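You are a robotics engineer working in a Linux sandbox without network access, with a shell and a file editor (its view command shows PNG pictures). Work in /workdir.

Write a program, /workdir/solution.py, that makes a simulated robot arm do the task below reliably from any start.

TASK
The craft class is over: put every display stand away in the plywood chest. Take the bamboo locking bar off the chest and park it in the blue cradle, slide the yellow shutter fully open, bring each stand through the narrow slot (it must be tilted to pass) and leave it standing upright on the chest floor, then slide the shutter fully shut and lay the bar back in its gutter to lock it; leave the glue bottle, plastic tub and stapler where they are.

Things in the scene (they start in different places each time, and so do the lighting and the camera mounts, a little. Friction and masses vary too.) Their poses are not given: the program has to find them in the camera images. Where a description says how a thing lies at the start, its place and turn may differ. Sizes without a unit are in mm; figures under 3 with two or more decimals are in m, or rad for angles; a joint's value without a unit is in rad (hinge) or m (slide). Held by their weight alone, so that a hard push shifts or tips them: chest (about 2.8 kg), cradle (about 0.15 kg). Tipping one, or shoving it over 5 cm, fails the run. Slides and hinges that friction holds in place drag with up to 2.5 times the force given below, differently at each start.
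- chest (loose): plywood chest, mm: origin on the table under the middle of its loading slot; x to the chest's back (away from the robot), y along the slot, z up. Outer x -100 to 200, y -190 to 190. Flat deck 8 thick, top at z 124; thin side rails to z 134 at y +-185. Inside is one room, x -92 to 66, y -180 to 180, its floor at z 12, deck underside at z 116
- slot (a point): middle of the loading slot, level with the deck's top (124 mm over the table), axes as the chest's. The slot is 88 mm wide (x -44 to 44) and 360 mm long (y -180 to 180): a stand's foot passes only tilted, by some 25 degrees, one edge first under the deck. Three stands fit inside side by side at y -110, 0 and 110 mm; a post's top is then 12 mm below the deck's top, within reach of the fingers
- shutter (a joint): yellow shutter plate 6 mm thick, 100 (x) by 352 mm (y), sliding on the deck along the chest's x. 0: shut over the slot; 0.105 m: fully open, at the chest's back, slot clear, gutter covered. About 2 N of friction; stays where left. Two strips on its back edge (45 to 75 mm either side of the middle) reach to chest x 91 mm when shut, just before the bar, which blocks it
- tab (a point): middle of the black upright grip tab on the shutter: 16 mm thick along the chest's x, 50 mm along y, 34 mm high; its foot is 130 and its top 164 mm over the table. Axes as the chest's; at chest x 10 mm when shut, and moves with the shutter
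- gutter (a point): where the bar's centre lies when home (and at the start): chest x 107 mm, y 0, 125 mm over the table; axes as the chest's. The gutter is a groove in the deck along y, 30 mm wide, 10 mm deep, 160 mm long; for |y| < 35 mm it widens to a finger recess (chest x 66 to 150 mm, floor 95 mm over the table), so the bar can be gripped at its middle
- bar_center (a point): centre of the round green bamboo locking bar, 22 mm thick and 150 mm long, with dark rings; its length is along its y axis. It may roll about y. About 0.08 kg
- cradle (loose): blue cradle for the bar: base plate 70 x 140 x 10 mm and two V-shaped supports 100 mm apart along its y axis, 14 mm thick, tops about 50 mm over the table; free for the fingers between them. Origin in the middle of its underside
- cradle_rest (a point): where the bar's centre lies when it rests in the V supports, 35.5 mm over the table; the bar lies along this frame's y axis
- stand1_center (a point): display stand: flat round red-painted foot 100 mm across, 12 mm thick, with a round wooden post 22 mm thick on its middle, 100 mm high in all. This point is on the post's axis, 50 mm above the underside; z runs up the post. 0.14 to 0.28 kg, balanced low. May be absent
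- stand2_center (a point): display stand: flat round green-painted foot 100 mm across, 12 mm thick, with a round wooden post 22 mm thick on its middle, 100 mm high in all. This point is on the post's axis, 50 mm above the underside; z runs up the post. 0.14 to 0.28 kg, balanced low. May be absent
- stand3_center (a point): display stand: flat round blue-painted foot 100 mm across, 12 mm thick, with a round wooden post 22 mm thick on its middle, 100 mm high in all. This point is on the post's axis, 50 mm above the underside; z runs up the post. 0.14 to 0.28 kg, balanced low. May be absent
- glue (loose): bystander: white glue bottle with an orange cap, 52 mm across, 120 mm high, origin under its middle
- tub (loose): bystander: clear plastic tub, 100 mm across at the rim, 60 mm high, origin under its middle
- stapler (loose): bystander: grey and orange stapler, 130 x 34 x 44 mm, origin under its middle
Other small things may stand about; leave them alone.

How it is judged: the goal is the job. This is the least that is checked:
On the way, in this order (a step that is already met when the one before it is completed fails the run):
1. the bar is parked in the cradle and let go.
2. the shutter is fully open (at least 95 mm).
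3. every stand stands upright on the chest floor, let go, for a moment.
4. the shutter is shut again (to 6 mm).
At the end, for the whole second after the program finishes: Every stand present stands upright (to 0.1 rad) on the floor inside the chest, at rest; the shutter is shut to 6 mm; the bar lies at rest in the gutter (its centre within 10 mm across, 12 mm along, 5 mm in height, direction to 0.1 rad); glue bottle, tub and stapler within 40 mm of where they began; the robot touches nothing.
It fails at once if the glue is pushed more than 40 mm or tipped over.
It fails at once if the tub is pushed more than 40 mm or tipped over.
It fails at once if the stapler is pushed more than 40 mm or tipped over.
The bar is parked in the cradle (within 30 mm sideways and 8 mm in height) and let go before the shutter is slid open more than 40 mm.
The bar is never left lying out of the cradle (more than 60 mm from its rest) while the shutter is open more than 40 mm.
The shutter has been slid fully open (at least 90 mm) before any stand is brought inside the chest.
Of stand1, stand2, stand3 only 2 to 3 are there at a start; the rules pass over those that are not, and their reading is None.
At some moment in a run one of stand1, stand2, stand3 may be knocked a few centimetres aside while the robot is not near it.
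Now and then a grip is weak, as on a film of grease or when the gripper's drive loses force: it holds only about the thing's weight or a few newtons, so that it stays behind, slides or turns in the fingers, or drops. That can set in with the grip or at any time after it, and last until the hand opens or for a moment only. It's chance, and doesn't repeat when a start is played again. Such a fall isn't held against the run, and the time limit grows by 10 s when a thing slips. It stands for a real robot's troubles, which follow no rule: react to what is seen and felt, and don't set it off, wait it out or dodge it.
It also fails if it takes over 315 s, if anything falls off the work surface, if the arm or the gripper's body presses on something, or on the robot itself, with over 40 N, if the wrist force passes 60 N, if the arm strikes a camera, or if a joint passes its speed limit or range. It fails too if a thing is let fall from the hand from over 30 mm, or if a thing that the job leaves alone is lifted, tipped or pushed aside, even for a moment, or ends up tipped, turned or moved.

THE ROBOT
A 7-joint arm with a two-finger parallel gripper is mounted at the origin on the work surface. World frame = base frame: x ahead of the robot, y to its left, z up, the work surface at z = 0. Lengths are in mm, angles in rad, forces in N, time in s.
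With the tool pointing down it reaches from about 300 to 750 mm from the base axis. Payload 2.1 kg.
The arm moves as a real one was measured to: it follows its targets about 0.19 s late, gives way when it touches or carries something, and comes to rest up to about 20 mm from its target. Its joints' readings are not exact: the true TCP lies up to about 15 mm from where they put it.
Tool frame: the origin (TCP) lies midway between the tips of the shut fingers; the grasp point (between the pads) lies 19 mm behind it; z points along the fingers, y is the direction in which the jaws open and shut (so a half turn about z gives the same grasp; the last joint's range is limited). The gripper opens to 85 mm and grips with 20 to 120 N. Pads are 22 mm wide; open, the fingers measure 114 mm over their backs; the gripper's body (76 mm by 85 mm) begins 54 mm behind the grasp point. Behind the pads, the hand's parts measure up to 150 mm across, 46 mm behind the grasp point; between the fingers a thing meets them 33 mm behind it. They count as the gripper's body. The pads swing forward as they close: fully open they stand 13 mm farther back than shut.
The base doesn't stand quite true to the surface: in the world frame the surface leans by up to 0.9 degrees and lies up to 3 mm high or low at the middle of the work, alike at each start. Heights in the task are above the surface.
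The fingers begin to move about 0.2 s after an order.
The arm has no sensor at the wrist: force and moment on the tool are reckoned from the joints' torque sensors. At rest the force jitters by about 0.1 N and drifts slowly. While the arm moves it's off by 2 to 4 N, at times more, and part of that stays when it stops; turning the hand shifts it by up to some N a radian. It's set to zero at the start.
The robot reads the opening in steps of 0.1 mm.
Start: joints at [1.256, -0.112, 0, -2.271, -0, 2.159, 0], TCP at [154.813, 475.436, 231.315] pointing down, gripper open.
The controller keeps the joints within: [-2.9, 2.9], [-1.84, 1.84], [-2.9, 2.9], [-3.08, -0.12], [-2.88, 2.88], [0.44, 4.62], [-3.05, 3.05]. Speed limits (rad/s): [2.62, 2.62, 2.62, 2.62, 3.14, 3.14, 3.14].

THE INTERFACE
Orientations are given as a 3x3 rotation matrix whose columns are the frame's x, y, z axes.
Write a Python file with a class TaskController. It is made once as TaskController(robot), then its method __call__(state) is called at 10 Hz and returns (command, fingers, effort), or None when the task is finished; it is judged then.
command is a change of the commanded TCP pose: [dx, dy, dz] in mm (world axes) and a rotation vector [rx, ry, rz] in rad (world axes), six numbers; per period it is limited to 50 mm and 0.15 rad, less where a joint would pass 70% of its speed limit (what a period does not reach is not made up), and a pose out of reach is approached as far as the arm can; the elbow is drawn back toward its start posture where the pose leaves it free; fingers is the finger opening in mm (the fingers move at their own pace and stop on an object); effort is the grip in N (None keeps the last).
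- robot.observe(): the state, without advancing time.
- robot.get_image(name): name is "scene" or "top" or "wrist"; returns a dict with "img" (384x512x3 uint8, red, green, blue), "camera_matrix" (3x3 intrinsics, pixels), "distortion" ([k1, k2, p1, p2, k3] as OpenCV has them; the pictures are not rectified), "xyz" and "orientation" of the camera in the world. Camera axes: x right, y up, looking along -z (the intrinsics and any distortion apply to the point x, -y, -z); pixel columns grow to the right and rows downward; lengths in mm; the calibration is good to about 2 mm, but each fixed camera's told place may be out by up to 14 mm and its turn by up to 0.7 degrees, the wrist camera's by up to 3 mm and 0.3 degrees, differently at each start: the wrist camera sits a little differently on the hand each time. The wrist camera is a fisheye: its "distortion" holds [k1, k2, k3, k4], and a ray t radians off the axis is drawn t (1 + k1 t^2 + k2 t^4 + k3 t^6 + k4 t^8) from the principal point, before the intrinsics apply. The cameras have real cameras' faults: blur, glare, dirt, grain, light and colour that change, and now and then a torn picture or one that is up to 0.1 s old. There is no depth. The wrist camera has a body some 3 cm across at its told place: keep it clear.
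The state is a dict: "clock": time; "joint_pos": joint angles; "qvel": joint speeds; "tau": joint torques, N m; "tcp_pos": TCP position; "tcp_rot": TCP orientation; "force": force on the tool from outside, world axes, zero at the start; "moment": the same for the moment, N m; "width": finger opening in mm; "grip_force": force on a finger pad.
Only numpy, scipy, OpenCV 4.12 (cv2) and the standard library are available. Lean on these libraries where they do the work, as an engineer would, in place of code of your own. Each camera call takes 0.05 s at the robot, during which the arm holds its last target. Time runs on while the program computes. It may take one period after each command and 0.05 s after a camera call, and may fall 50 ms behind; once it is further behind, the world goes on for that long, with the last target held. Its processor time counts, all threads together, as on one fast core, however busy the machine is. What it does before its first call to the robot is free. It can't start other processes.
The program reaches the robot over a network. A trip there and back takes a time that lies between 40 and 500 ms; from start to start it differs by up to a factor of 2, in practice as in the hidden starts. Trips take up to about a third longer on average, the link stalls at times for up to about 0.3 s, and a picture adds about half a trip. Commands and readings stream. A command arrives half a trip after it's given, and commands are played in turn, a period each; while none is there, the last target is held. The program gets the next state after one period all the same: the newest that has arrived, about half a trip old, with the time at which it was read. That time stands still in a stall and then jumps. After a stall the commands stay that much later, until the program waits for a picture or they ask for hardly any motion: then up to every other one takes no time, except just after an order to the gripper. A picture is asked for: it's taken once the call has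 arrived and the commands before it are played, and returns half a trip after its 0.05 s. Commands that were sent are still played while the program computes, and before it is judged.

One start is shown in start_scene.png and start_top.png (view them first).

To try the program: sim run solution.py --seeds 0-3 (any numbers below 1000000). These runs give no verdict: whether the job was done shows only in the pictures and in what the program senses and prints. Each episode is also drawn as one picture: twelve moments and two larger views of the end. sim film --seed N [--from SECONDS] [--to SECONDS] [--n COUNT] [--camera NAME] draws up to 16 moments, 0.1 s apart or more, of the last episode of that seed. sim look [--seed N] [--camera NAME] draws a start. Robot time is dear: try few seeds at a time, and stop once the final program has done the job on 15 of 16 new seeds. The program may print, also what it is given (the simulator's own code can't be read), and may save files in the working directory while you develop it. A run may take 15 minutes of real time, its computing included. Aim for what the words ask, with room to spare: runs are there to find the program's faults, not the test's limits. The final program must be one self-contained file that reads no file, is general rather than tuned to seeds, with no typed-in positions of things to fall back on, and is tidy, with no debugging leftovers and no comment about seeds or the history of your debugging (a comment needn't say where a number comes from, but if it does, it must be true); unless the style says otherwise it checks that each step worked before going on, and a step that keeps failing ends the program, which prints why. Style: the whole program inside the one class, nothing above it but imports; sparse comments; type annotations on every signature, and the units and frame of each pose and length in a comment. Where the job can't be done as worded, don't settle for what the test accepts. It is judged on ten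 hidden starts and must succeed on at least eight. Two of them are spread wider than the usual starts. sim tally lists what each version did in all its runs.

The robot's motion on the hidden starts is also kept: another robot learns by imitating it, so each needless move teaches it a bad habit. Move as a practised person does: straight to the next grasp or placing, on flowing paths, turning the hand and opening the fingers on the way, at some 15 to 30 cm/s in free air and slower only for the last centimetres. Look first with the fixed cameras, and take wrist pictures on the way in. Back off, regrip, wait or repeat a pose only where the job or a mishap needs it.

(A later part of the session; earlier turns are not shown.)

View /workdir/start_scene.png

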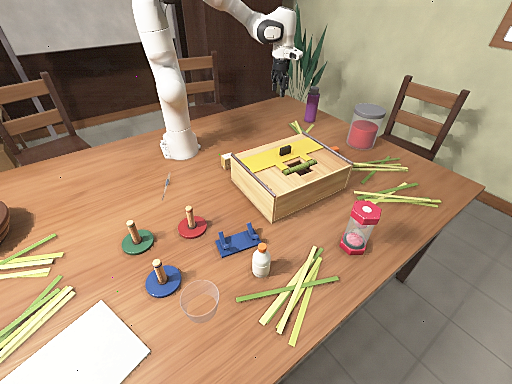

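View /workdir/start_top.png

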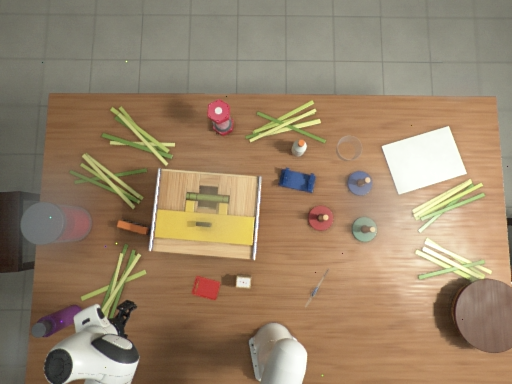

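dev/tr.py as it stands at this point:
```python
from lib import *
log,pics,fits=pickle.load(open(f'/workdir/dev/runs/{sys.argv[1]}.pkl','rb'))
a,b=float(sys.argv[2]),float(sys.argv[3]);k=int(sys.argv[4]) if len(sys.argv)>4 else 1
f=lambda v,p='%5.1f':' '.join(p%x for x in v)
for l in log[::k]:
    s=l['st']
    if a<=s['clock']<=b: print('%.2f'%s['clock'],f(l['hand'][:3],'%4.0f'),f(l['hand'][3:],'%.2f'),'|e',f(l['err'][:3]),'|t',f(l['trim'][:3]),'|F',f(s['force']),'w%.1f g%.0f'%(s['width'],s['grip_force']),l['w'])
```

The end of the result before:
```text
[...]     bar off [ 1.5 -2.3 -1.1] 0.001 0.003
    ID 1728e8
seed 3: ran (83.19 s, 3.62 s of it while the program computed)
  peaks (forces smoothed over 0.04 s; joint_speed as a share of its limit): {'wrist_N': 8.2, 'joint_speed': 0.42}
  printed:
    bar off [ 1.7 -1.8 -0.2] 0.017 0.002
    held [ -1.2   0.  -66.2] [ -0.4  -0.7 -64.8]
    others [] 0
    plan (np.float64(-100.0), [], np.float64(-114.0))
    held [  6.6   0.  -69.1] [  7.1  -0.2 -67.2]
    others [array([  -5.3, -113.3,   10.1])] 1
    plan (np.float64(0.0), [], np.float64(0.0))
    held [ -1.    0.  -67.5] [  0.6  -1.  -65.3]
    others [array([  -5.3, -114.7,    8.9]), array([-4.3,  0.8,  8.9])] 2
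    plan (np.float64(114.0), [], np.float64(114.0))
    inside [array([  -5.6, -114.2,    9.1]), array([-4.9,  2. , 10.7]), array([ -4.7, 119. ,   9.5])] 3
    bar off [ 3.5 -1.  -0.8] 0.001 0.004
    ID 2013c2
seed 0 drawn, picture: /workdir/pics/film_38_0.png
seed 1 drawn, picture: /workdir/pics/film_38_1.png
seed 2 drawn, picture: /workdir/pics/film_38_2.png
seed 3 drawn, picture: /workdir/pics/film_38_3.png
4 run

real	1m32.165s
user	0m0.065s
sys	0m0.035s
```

View /workdir/pics/film_38_3.png

```bash
cd /workdir/dev; sed -i "s/,l\['w'\])/,'\/'.join(l['w'].split('\/')[-2:]))/" tr.py; python3 tr.py 3 14 33 2; python3 tr.py 3 34 38 2;  python3 tr.py 3 75 84 2
```

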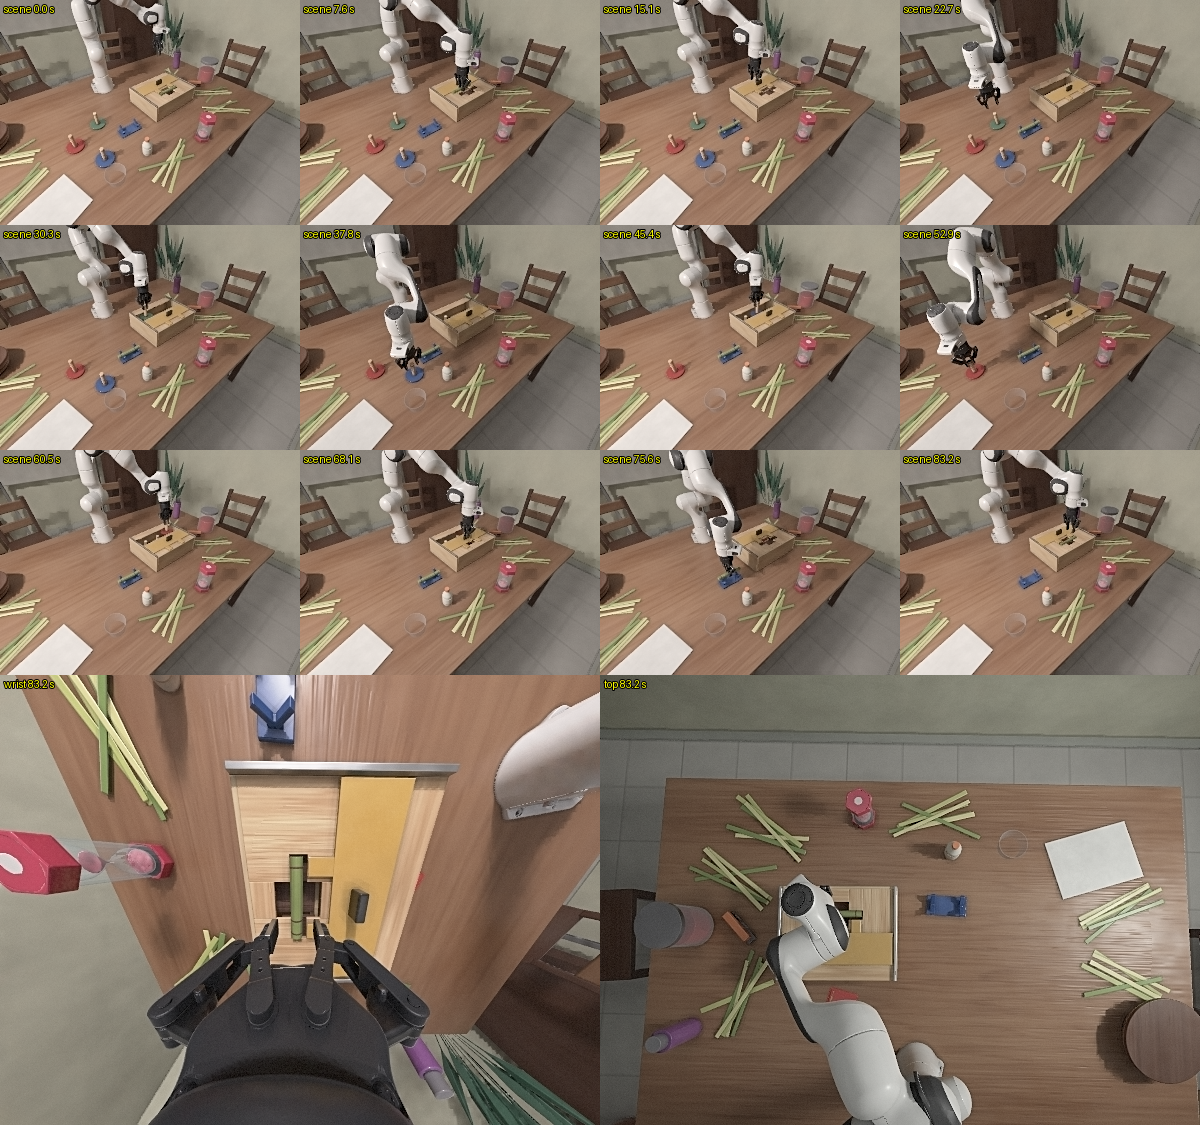

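```text
14.13  495   45  195 1.52 0.00 |e -10.8   3.1  -1.8 |t  -2.2  -3.3   5.5 |F  -0.7  -1.4  -1.9 w44.0 g0 slide/move
14.33  477   96  195 1.53 0.00 |e  -8.9  -4.1  -2.2 |t  -2.9  -3.4   5.2 |F   0.8  -1.2  -2.1 w44.0 g0 slide/move
14.53  458  147  194 1.54 0.00 |e  -3.3  -6.4  -0.7 |t  -3.2  -3.5   5.1 |F  -1.6  -0.1  -1.8 w44.0 g0 slide/move
14.73  439  197  194 1.55 0.00 |e   0.1  -4.1  -1.1 |t  -3.3  -3.6   5.0 |F  -1.7  -0.6  -2.0 w44.0 g0 slide/move
14.93  422  242  190 1.55 0.00 |e   1.3  -1.8  -1.9 |t  -3.2  -3.6   4.9 |F  -0.8  -1.5  -2.2 w44.0 g0 slide/move
15.13  414  264  175 1.56 0.00 |e   2.1   1.0  -2.5 |t  -3.1  -3.6   4.6 |F  -0.5  -2.1  -2.0 w44.0 g0 slide/move
15.33  413  267  156 1.56 0.00 |e   4.8   2.4  -7.1 |t  -2.6  -3.6   3.9 |F  -0.6  -0.5  -1.0 w44.0 g0 slide/move
15.53  413  267  146 1.56 0.00 |e   6.5   3.8  -9.9 |t  -1.3  -3.1   2.6 |F   0.1  -1.6  -2.1 w44.0 g0 slide/move
15.73  413  267  143 1.56 0.00 |e   5.4   6.3  -5.5 |t   0.4  -1.5   1.7 |F   2.2  -1.0  -1.1 w44.0 g0 slide/move
15.93  413  267  143 1.56 0.00 |e   3.2   7.0  -0.9 |t   1.0  -0.4   1.3 |F   1.3  -1.7   0.0 w44.0 g0 slide/grip
16.13  413  267  143 1.56 0.00 |e   3.1   4.8   0.6 |t   1.0  -0.4   1.3 |F   0.7  -2.4  -1.0 w44.0 g0 slide/grip
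16.33  413  267  143 1.56 0.00 |e   3.6   3.8   0.3 |t   1.0  -0.4   1.3 |F   0.6  -2.2  -0.5 w29.5 g0 slide/grip
16.53  413  267  143 1.56 0.00 |e   1.6   3.6  -0.2 |t   1.5  -0.4   1.3 |F   0.2  -3.8  -1.8 w15.6 g31 slide/move
16.73  420  267  143 1.56 0.00 |e   1.6   3.6  -0.2 |t   2.4  -0.4   1.3 |F  -0.6  -2.7  -2.4 w15.6 g31 slide/move
16.93  435  267  143 1.56 0.00 |e   3.5   3.6  -0.2 |t   3.9  -0.4   1.3 |F  -1.9  -1.7  -2.0 w15.6 g31 slide/move
17.13  453  267  144 1.56 0.00 |e   9.6   3.4  -0.1 |t   6.9  -0.4   1.3 |F  -4.8  -2.1  -1.2 w15.6 g32 slide/move
17.33  471  267  144 1.56 0.00 |e  10.7   3.1   0.2 |t   9.5  -0.4   1.3 |F  -5.0  -1.3  -1.3 w15.6 g32 slide/move
17.53  489  266  145 1.56 0.00 |e   7.2   2.7   0.6 |t  11.1  -0.4   1.3 |F  -5.4  -0.8  -2.9 w15.6 g32 slide/move
17.73  506  266  145 1.56 0.00 |e   4.9   2.4   1.0 |t  12.2  -0.4   1.3 |F  -4.3  -0.7  -1.8 w15.6 g32 slide/move
17.93  516  266  145 1.56 0.00 |e   4.0   2.1   1.4 |t  13.0  -0.4   1.3 |F  -4.0  -0.4  -1.9 w15.6 g32 slide/move
18.13  518  266  145 1.56 0.00 |e   2.3   1.8   1.7 |t  13.7  -0.4   1.3 |F  -4.0  -2.5  -1.2 w15.6 g33 slide/move
18.33  518  266  145 1.56 0.00 |e  -0.7   1.7   1.9 |t   5.5  -0.4   1.3 |F  -6.9  -3.0   4.2 w15.6 g34 slide/release
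18.53  518  266  145 1.56 0.00 |e   1.4   1.8   2.0 |t   5.5  -0.4   1.3 |F  -4.3  -4.4  -0.7 w15.6 g37 slide/release
18.73  518  266  145 1.56 0.00 |e   1.2   1.9   2.0 |t   5.5  -0.4   1.3 |F   1.3  -2.3  -0.9 w30.1 g0 look/settle
19.25  518  265  151 1.56 0.00 |e   0.1   1.8   1.1 |t   5.6   0.3   1.8 |F   1.2  -2.1  -1.2 w44.0 g0 spot_stand/move
19.45  515  254  169 1.52 0.00 |e  -0.3   0.9   1.7 |t   5.6   0.8   2.3 |F   1.1  -2.3  -1.3 w45.4 g0 spot_stand/move
19.65  504  217  178 1.41 0.00 |e  -3.6  -4.4   5.6 |t   4.8  -0.0   3.3 |F   1.3  -2.0  -2.3 w52.0 g0 spot_stand/move
19.85  490  166  177 1.25 0.00 |e -10.2  -8.5   6.5 |t   3.1  -0.9   4.3 |F   1.3   1.0  -1.5 w52.0 g0 spot_stand/move
20.05  475  114  175 1.09 0.00 |e -16.8  -8.0   1.2 |t   1.3  -1.2   4.6 |F  -0.6   0.9  -0.9 w52.0 g0 spot_stand/move
20.25  461   62  172 0.92 0.00 |e -13.5  -3.0  -0.4 |t   0.1  -1.3   4.6 |F  -1.3  -1.9  -2.0 w52.0 g0 spot_stand/move
20.45  446   11  170 0.76 0.00 |e  -9.3  -1.1  -0.4 |t  -0.7  -1.3   4.5 |F  -0.1   0.6  -3.7 w52.0 g0 spot_stand/move
20.65  432  -41  168 0.60 0.00 |e  -6.3  -0.4  -0.1 |t  -1.3  -1.3   4.5 |F   0.3  -0.3  -1.8 w52.0 g0 spot_stand/move
20.85  417  -93  166 0.44 0.00 |e  -3.9   0.0  -0.5 |t  -1.6  -1.4   4.5 |F   0.3  -1.3  -2.4 w52.0 g0 spot_stand/move
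21.05  402 -145  163 0.27 0.00 |e  -1.7   0.0  -1.0 |t  -1.8  -1.3   4.4 |F   0.3  -0.3  -1.4 w52.0 g0 spot_stand/move
21.25  388 -196  161 0.12 0.00 |e   0.1  -0.6  -1.5 |t  -1.8  -1.4   4.2 |F  -0.4  -1.9  -1.1 w52.0 g0 spot_stand/move
21.45  379 -229  160 0.01 0.00 |e   1.7  -1.7  -2.4 |t  -1.7  -1.4   4.0 |F   1.1  -1.5  -1.9 w52.0 g0 spot_stand/move
21.65  377 -237  159 -0.01 0.00 |e   6.0  -2.9  -4.2 |t  -1.3  -1.5   3.5 |F   0.1  -2.0  -1.9 w52.0 g0 spot_stand/move
21.85  377 -237  159 -0.01 0.00 |e  10.4  -3.6  -4.2 |t  -0.6  -1.5   3.1 |F   0.8  -0.7  -0.0 w52.0 g0 look/settle
22.05  377 -237  159 -0.01 0.00 |e   9.2  -5.4  -3.0 |t   1.1  -2.5   2.6 |F   0.6  -0.7  -1.0 w52.0 g0 stow/move
22.43  375 -238  148 -0.01 0.00 |e   8.0  -5.7  -2.4 |t   3.9  -4.6   1.8 |F  -0.1  -0.7  -0.8 w52.0 g0 stow/move
22.63  373 -239  125 -0.01 0.00 |e   5.1  -3.1  -4.1 |t   6.1  -6.0   0.6 |F   0.1  -1.2  -0.5 w52.0 g0 stow/move
22.83  372 -240   99 -0.01 0.00 |e   1.3  -0.3  -6.3 |t   6.8  -6.3  -0.4 |F  -0.2  -0.5  -0.4 w52.0 g0 stow/move
23.03  372 -240   80 -0.01 0.00 |e  -2.5   1.6  -6.5 |t   6.3  -6.0  -1.0 |F   2.2  -2.3  -0.3 w52.0 g0 stow/move
23.23  372 -240   72 -0.01 0.00 |e  -2.3   0.9  -2.7 |t   5.7  -5.7  -1.3 |F   1.3  -0.0  -1.2 w52.0 g0 stow/move
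23.43  372 -240   71 -0.01 0.00 |e  -1.4   0.6   0.3 |t   5.3  -5.6  -1.3 |F   0.7  -2.0  -2.7 w52.0 g0 stow/move
23.63  372 -240   71 -0.01 0.00 |e  -1.5   1.2   1.0 |t   5.3  -5.6  -1.3 |F   1.1  -1.6  -2.4 w52.0 g0 pick_up/grip
23.83  372 -240   71 -0.01 0.00 |e  -1.7   1.5   0.2 |t   5.3  -5.6  -1.3 |F   0.6  -1.0  -1.9 w51.5 g0 pick_up/grip
24.03  372 -240   71 -0.01 0.00 |e  -1.9   1.1   0.1 |t   5.3  -5.6  -1.3 |F  -0.1  -1.6  -0.4 w22.6 g4 pick_up/grip
24.23  372 -240   77 -0.01 0.00 |e  -2.9   1.9  -1.0 |t   4.2  -4.8  -1.7 |F  -0.1  -0.7  -0.0 w20.0 g98 pick_up/move
24.43  372 -240  105 -0.01 0.00 |e  -2.9   1.9   0.3 |t   3.2  -4.2  -1.8 |F  -0.4  -0.8   0.9 w20.0 g98 pick_up/move
24.63  372 -240  147 -0.01 0.00 |e  -3.2   2.2  10.2 |t   2.2  -3.5  -0.7 |F   0.2  -1.2  -5.9 w20.0 g98 pick_up/move
24.83  372 -240  190 -0.01 0.00 |e  -2.6  -0.6  22.0 |t   1.7  -3.4   0.4 |F  -0.6  -1.4  -7.8 w20.0 g98 pick_up/move
25.03  373 -231  226 -0.01 0.00 |e  -5.4  -1.3  18.1 |t   1.0  -3.6   1.1 |F  -0.2   0.8  -5.2 w20.0 g98 pick_up/move
25.23  379 -195  240 -0.01 0.02 |e  -5.3   0.4  10.9 |t   0.2  -3.7   1.5 |F  -0.1  -0.8  -4.7 w20.0 g98 pick_up/move
25.43  387 -143  241 -0.01 0.05 |e  -3.4   3.7   6.6 |t  -0.5  -3.4   1.9 |F  -0.6  -3.4  -3.9 w20.0 g98 pick_up/move
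25.63  395  -90  241 -0.01 0.08 |e  -4.2   9.8   3.2 |t  -1.0  -3.1   2.3 |F  -0.1  -4.5  -3.6 w20.0 g98 pick_up/move
25.83  403  -37  241 -0.01 0.11 |e  -4.3   5.8   4.4 |t  -1.5  -2.9   2.8 |F   1.7  -3.0  -4.1 w20.0 g98 pick_up/move
26.03  411   17  241 -0.01 0.14 |e  -0.9   1.9   4.4 |t  -1.6  -2.9   3.2 |F  -1.1  -2.4  -5.0 w20.0 g98 pick_up/move
26.23  420   70  241 -0.01 0.17 |e   1.3   2.3   3.4 |t  -1.5  -2.8   3.6 |F  -0.9  -1.5  -4.5 w20.0 g98 pick_up/move
26.43  428  122  241 -0.01 0.20 |e   3.2   3.0   2.9 |t  -1.3  -2.8   3.9 |F   0.6  -2.1  -3.8 w20.0 g98 pick_up/move
26.63  433  158  241 -0.01 0.21 |e   6.3   5.0   1.7 |t  -0.8  -2.7   4.1 |F   0.7  -1.7  -4.1 w20.0 g98 pick_up/move
26.83  435  168  241 -0.01 0.22 |e  11.6   6.0   2.0 |t   0.4  -2.5   4.4 |F  -0.1  -1.8  -4.6 w20.0 g98 pick_up/move
27.03  435  168  241 -0.01 0.22 |e  13.4   3.1   2.3 |t   1.5  -2.4   4.5 |F   0.2  -0.6  -4.2 w20.0 g98 look/settle
27.23  435  168  241 -0.01 0.22 |e  10.4   3.9   3.0 |t   1.5  -2.4   4.5 |F   0.1  -2.8  -4.2 w20.0 g98 look/settle
27.80  430  168  237 -0.01 0.26 |e   8.9   5.2   3.9 |t   4.7  -0.6   5.9 |F  -0.8  -3.3  -5.0 w20.0 g98 lower/move
28.00  416  167  226 -0.01 0.39 |e   5.9   4.4   2.2 |t   7.3   1.1   6.9 |F  -0.9  -4.1  -5.3 w20.0 g98 lower/move
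28.20  401  166  214 -0.01 0.51 |e  -8.0  -2.1  -2.2 |t   6.3   1.1   6.5 |F  -0.1  -3.4  -3.2 w20.0 g98 lower/move
28.40  395  166  203 -0.01 0.55 |e -14.8  -7.6   3.1 |t   4.0  -0.7   6.7 |F   1.8  -1.6  -3.6 w20.0 g98 lower/move
28.60  391  166  193 -0.01 0.55 |e  -5.7  -7.3   8.2 |t   2.4  -3.1   8.1 |F   0.7  -0.9  -4.8 w20.0 g98 lower/move
28.80  385  166  184 -0.01 0.55 |e   2.0   1.4   6.1 |t   2.7  -3.4   9.5 |F  -0.0  -0.5  -3.9 w20.0 g98 lower/move
29.00  377  166  177 -0.01 0.54 |e   2.4   5.7   1.2 |t   3.4  -1.6  10.1 |F   1.2  -1.6  -3.4 w20.0 g98 lower/move
29.20  370  166  171 -0.01 0.49 |e   1.5   3.1  -1.2 |t   3.9  -0.4   9.9 |F   0.5  -0.7  -4.1 w20.0 g98 lower/move
29.40  369  166  167 -0.01 0.39 |e   0.1   3.6  -1.4 |t   4.0   0.7   9.5 |F   0.1  -1.3  -3.0 w20.0 g98 lower/move
29.60  372  166  165 -0.01 0.29 |e   1.8   4.2  -1.9 |t   4.2   2.0   8.9 |F   1.1  -0.9  -3.5 w20.0 g98 lower/move
29.80  378  166  161 -0.01 0.19 |e   6.1   5.5  -2.6 |t   6.1   3.9   8.2 |F   0.7  -0.7  -2.5 w20.0 g98 lower/move
30.00  386  166  155 -0.01 0.10 |e   5.5   4.7  -5.6 |t   8.1   5.6   6.5 |F   0.6  -1.5  -2.6 w20.0 g98 lower/move
30.20  393  165  146 -0.01 0.04 |e   3.2   2.8  -6.9 |t   9.1   6.8   4.5 |F  -0.7  -2.0  -2.4 w20.0 g98 lower/move
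30.40  398  161  131 -0.01 0.00 |e   0.6   1.0  -4.9 |t   9.5   7.2   2.9 |F   0.3  -2.3  -3.6 w20.0 g98 lower/move
30.60  399  153  109 -0.01 0.00 |e  -1.8  -1.0  -2.2 |t   9.2   7.1   2.3 |F  -0.4  -1.5  -4.4 w20.0 g98 lower/move
30.80  399  151   95 -0.01 0.00 |e  -1.6  -1.7  -0.9 |t   8.6   6.6   2.1 |F  -0.1  -0.4  -2.9 w20.0 g98 lower/move
31.00  399  151   85 -0.01 0.00 |e   0.7  -0.5   0.3 |t   8.7   6.5   2.1 |F   0.0  -1.1  -2.6 w20.0 g98 lower/move
31.20  399  151   80 -0.01 0.00 |e   1.2  -0.2   0.7 |t   9.0   6.4   2.3 |F   0.7  -1.7  -2.8 w20.0 g98 lower/move
31.40  399  151   79 -0.01 0.00 |e   0.4  -1.3   0.5 |t   9.2   6.3   2.3 |F   0.1  -1.4  -3.7 w20.0 g98 lower/settle
31.60  399  151   79 -0.01 0.00 |e  -0.8  -1.9  -0.2 |t   9.2   6.3   2.3 |F   0.0  -1.6  -3.4 w20.0 g98 stow/release
31.80  399  151   79 -0.01 0.00 |e  -0.9  -2.0  -0.8 |t   9.2   6.3   2.3 |F  -0.1  -1.9  -3.2 w20.0 g98 stow/release
32.00  399  151   81 -0.01 0.00 |e  -1.4  -2.3  -1.1 |t   8.9   5.9   2.1 |F   0.2  -1.5  -1.4 w34.5 g0 spot_stand/move
32.20  399  151   96 -0.01 0.00 |e  -2.5  -2.9  -1.7 |t   8.1   4.9   1.5 |F  -0.0  -1.2  -2.0 w44.0 g0 spot_stand/move
32.40  400  151  133 -0.01 0.00 |e  -3.2  -2.5   2.5 |t   7.1   4.0   1.8 |F  -0.8  -1.6  -2.4 w52.0 g0 spot_stand/move
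32.60  404  143  169 -0.01 0.00 |e  -6.5  -2.5  12.5 |t   5.6   3.3   2.7 |F  -0.5  -2.8  -3.7 w52.0 g0 spot_stand/move
32.80  420  111  181 -0.01 0.00 |e  -8.7  -3.3  12.2 |t   4.2   2.8   3.3 |F   0.1  -2.1  -1.9 w52.0 g0 spot_stand/move
33.00  444   64  180 -0.01 0.00 |e  -6.5  -7.2   1.8 |t   3.0   2.2   3.5 |F   0.1   0.6  -0.7 w52.0 g0 spot_stand/move
34.00  568 -176  169 -0.01 0.00 |e   6.6  -8.0  -3.5 |t   4.0   1.0   1.5 |F  -1.0  -0.5  -1.7 w52.0 g0 spot_stand/move
34.20  593 -224  167 -0.01 0.00 |e   7.8  -6.1  -3.7 |t   4.4   0.9   1.2 |F   0.4  -1.1  -1.3 w52.0 g0 spot_stand/move
34.40  617 -271  165 -0.01 0.00 |e   8.7  -6.8  -3.9 |t   4.8   0.7   0.8 |F  -0.8  -0.2  -1.0 w52.0 g0 spot_stand/move
34.60  635 -306  163 -0.01 0.00 |e   9.7  -6.2  -3.9 |t   5.3   0.6   0.4 |F  -0.1  -0.7  -3.6 w52.0 g0 spot_stand/move
34.80  641 -318  162 -0.01 0.00 |e  10.1  -3.8  -3.5 |t   6.0   0.4  -0.0 |F   1.3  -0.6  -1.5 w52.0 g0 spot_stand/move
35.00  642 -319  162 -0.01 0.00 |e   7.5  -1.3  -0.1 |t   6.4   0.4  -0.2 |F  -0.0  -3.0  -2.6 w52.0 g0 look/settle
35.20  642 -319  162 -0.01 0.00 |e   2.3  -1.3   4.1 |t   6.4   0.4  -0.2 |F  -0.1  -1.8  -1.8 w52.0 g0 look/settle
35.40  641 -318  162 -0.01 0.00 |e  -1.8  -4.3   4.3 |t   6.1  -0.4   0.6 |F  -1.2  -2.1  -1.5 w52.0 g0 stow/move
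35.87  638 -310  157 -0.01 0.00 |e  -3.7  -5.6   2.9 |t   4.8  -2.5   1.6 |F  -0.2  -2.5  -1.2 w52.0 g0 stow/move
36.07  630 -290  146 -0.01 0.00 |e  -4.3  -2.5   1.7 |t   3.3  -3.7   2.3 |F  -0.2  -2.5  -1.4 w52.0 g0 stow/move
36.27  621 -269  131 -0.01 0.00 |e  -6.4   3.5   1.1 |t   1.7  -3.4   2.6 |F  -0.5  -2.8  -0.8 w52.0 g0 stow/move
36.47  618 -262  122 -0.01 0.00 |e  -9.1   6.2   4.5 |t   0.0  -2.7   3.1 |F  -0.7  -1.6  -1.2 w52.0 g0 stow/move
36.67  618 -262  122 -0.01 0.00 |e  -8.3   2.4   6.0 |t  -1.9  -2.3   4.0 |F   0.4  -1.8  -1.3 w52.0 g0 stow/move
36.87  615 -257   99 -0.01 0.00 |e  -3.7  -0.6   5.5 |t  -3.4  -2.4   5.7 |F  -0.1  -2.3  -2.5 w52.0 g0 stow/move
37.07  615 -256   81 -0.01 0.00 |e  -0.5   0.9  -1.6 |t  -3.8  -2.2   5.8 |F   0.8  -2.0  -0.6 w52.0 g0 stow/move
37.27  615 -256   73 -0.01 0.00 |e   3.8  -0.7  -5.1 |t  -3.1  -2.2   5.3 |F   0.5  -2.1   0.2 w52.0 g0 stow/move
37.47  615 -256   71 -0.01 0.00 |e   6.8  -3.6  -4.7 |t  -1.2  -3.1   4.6 |F   1.5  -1.7  -0.6 w52.0 g0 stow/move
37.67  615 -256   71 -0.01 0.00 |e   6.6  -3.8  -3.0 |t  -0.1  -3.8   4.1 |F   1.6  -1.8  -1.3 w52.0 g0 pick_up/grip
37.87  615 -256   71 -0.01 0.00 |e   6.4  -2.9  -2.7 |t  -0.1  -3.8   4.1 |F   0.8  -1.7  -1.4 w52.0 g0 pick_up/grip
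75.13  550 -107   61 1.51 0.00 |e  -2.3  -0.9   0.9 |t   4.1  -2.3  -0.1 |F  -0.8  -1.4   1.5 w20.1 g59 pick_up/move
75.33  550 -107  103 1.51 0.00 |e  -3.4  -0.7   9.8 |t   3.2  -2.5   1.1 |F  -0.3  -1.3  -2.4 w20.1 g59 pick_up/move
75.53  550 -106  146 1.51 0.00 |e  -6.3  -0.5  17.6 |t   2.0  -2.6   2.0 |F  -1.6  -0.9  -3.9 w20.1 g59 pick_up/move
75.73  548  -90  175 1.51 0.00 |e  -7.0  -1.1  12.7 |t   1.0  -2.7   2.5 |F  -2.1  -1.1  -2.7 w20.1 g59 pick_up/move
75.93  543  -47  182 1.52 0.00 |e  -5.6   1.1   4.7 |t   0.1  -2.7   2.7 |F  -0.7  -2.1  -2.6 w20.1 g59 pick_up/move
76.13  537    6  180 1.52 0.00 |e  -4.5   5.4   0.2 |t  -0.7  -2.4   2.8 |F  -0.8  -2.6  -2.1 w20.1 g59 pick_up/move
76.33  531   60  178 1.53 0.00 |e  -7.5   3.0   0.0 |t  -1.6  -2.3   2.7 |F   1.7  -2.1  -2.2 w20.1 g59 pick_up/move
76.53  525  113  176 1.54 0.00 |e  -5.3  -3.7   3.8 |t  -2.2  -2.3   3.0 |F  -0.3  -0.4  -1.6 w20.1 g59 pick_up/move
76.73  519  167  173 1.55 0.00 |e  -1.6  -4.8   4.3 |t  -2.4  -2.4   3.5 |F   0.4  -0.9  -2.7 w20.1 g59 pick_up/move
76.93  513  220  171 1.56 0.00 |e   2.4  -2.9   2.2 |t  -2.3  -2.5   3.8 |F   0.3  -0.9  -2.4 w20.1 g59 pick_up/move
77.13  509  258  170 1.56 0.00 |e   8.9   0.1  -0.7 |t  -1.6  -2.5   3.8 |F   0.8  -2.3  -2.9 w20.1 g59 pick_up/move
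77.33  507  270  169 1.56 0.00 |e  13.9   1.6  -3.4 |t  -0.1  -2.5   3.5 |F  -1.0  -0.9  -2.4 w20.1 g59 pick_up/move
77.53  507  271  169 1.56 0.00 |e  13.6   0.5  -3.1 |t   1.0  -2.4   3.1 |F  -1.0  -1.4  -3.0 w20.1 g59 look/settle
77.73  507  271  169 1.56 0.00 |e   9.3   1.6  -0.7 |t   1.0  -2.4   3.1 |F  -1.8  -2.4  -3.2 w20.1 g59 look/settle
78.37  508  269  166 1.56 0.00 |e   6.0   3.7   0.2 |t   3.4  -1.2   3.2 |F  -2.2  -2.2  -3.8 w20.1 g59 move_bar/move
78.57  509  265  150 1.56 0.00 |e   5.0   3.3  -0.8 |t   5.4   0.1   3.1 |F  -2.5  -2.5  -3.9 w20.1 g59 move_bar/move
78.77  509  264  141 1.56 0.00 |e   3.4   2.5  -3.4 |t   6.6   1.0   2.4 |F  -2.8  -2.1  -2.4 w20.1 g59 move_bar/move
78.97  509  264  141 1.56 0.00 |e   0.9   1.3  -2.8 |t   7.1   1.5   1.7 |F  -2.3  -1.2  -2.4 w20.1 g59 move_bar/move
79.17  509  263  126 1.56 0.00 |e  -0.4   0.6   2.4 |t   7.0   1.7   2.1 |F  -2.0  -1.1  -1.8 w20.1 g59 move_bar/move
79.37  509  263  119 1.56 0.00 |e  -1.7  -1.1  -1.0 |t   6.6   1.5   2.3 |F  -2.1  -0.5  -0.6 w20.1 g59 move_bar/move
79.57  509  263  117 1.56 0.00 |e  -2.5  -2.2  -3.3 |t   5.8   0.8   1.6 |F  -1.5   0.4  -0.7 w20.1 g59 move_bar/move
79.77  509  263  117 1.56 0.00 |e  -1.6  -1.2  -0.5 |t   5.2   0.3   1.3 |F  -0.2  -0.6  -2.0 w20.1 g59 move_bar
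79.97  509  263  117 1.56 0.00 |e  -1.7  -0.5   0.3 |t   5.2   0.3   1.3 |F  -0.5  -0.7  -1.1 w20.1 g59 move_bar/release
80.17  509  263  117 1.56 0.00 |e  -2.1  -0.5   0.1 |t   5.2   0.3   1.3 |F  -0.7  -0.8  -1.5 w20.7 g36 move_bar/release
80.37  509  264  123 1.56 0.00 |e  -2.3  -0.2   0.2 |t   4.3   0.2   1.3 |F  -0.6  -0.9  -1.6 w43.9 g0 move_bar/move
80.57  509  268  150 1.56 0.00 |e  -2.4   0.2   1.5 |t   3.5   0.2   1.6 |F  -0.8  -0.7  -1.4 w44.0 g0 move_bar/move
80.77  509  272  184 1.56 0.00 |e  -3.3   0.6   9.1 |t   2.6   0.4   2.8 |F  -0.8  -1.7  -4.2 w44.0 g0 move_bar/move
80.97  509  274  198 1.56 0.00 |e  -5.4  -0.1  12.3 |t   1.5   0.4   3.6 |F  -1.3  -0.7  -3.7 w44.0 g0 move_bar/move
81.17  509  274  199 1.56 0.00 |e  -5.1  -1.1   2.8 |t   0.9   0.3   3.9 |F  -1.2  -2.0  -2.7 w44.0 g0 look/settle
81.37  509  274  199 1.56 0.00 |e  -2.8  -0.5  -2.5 |t   0.9   0.3   3.9 |F  -1.1  -0.5  -0.8 w44.0 g0 look/settle
```

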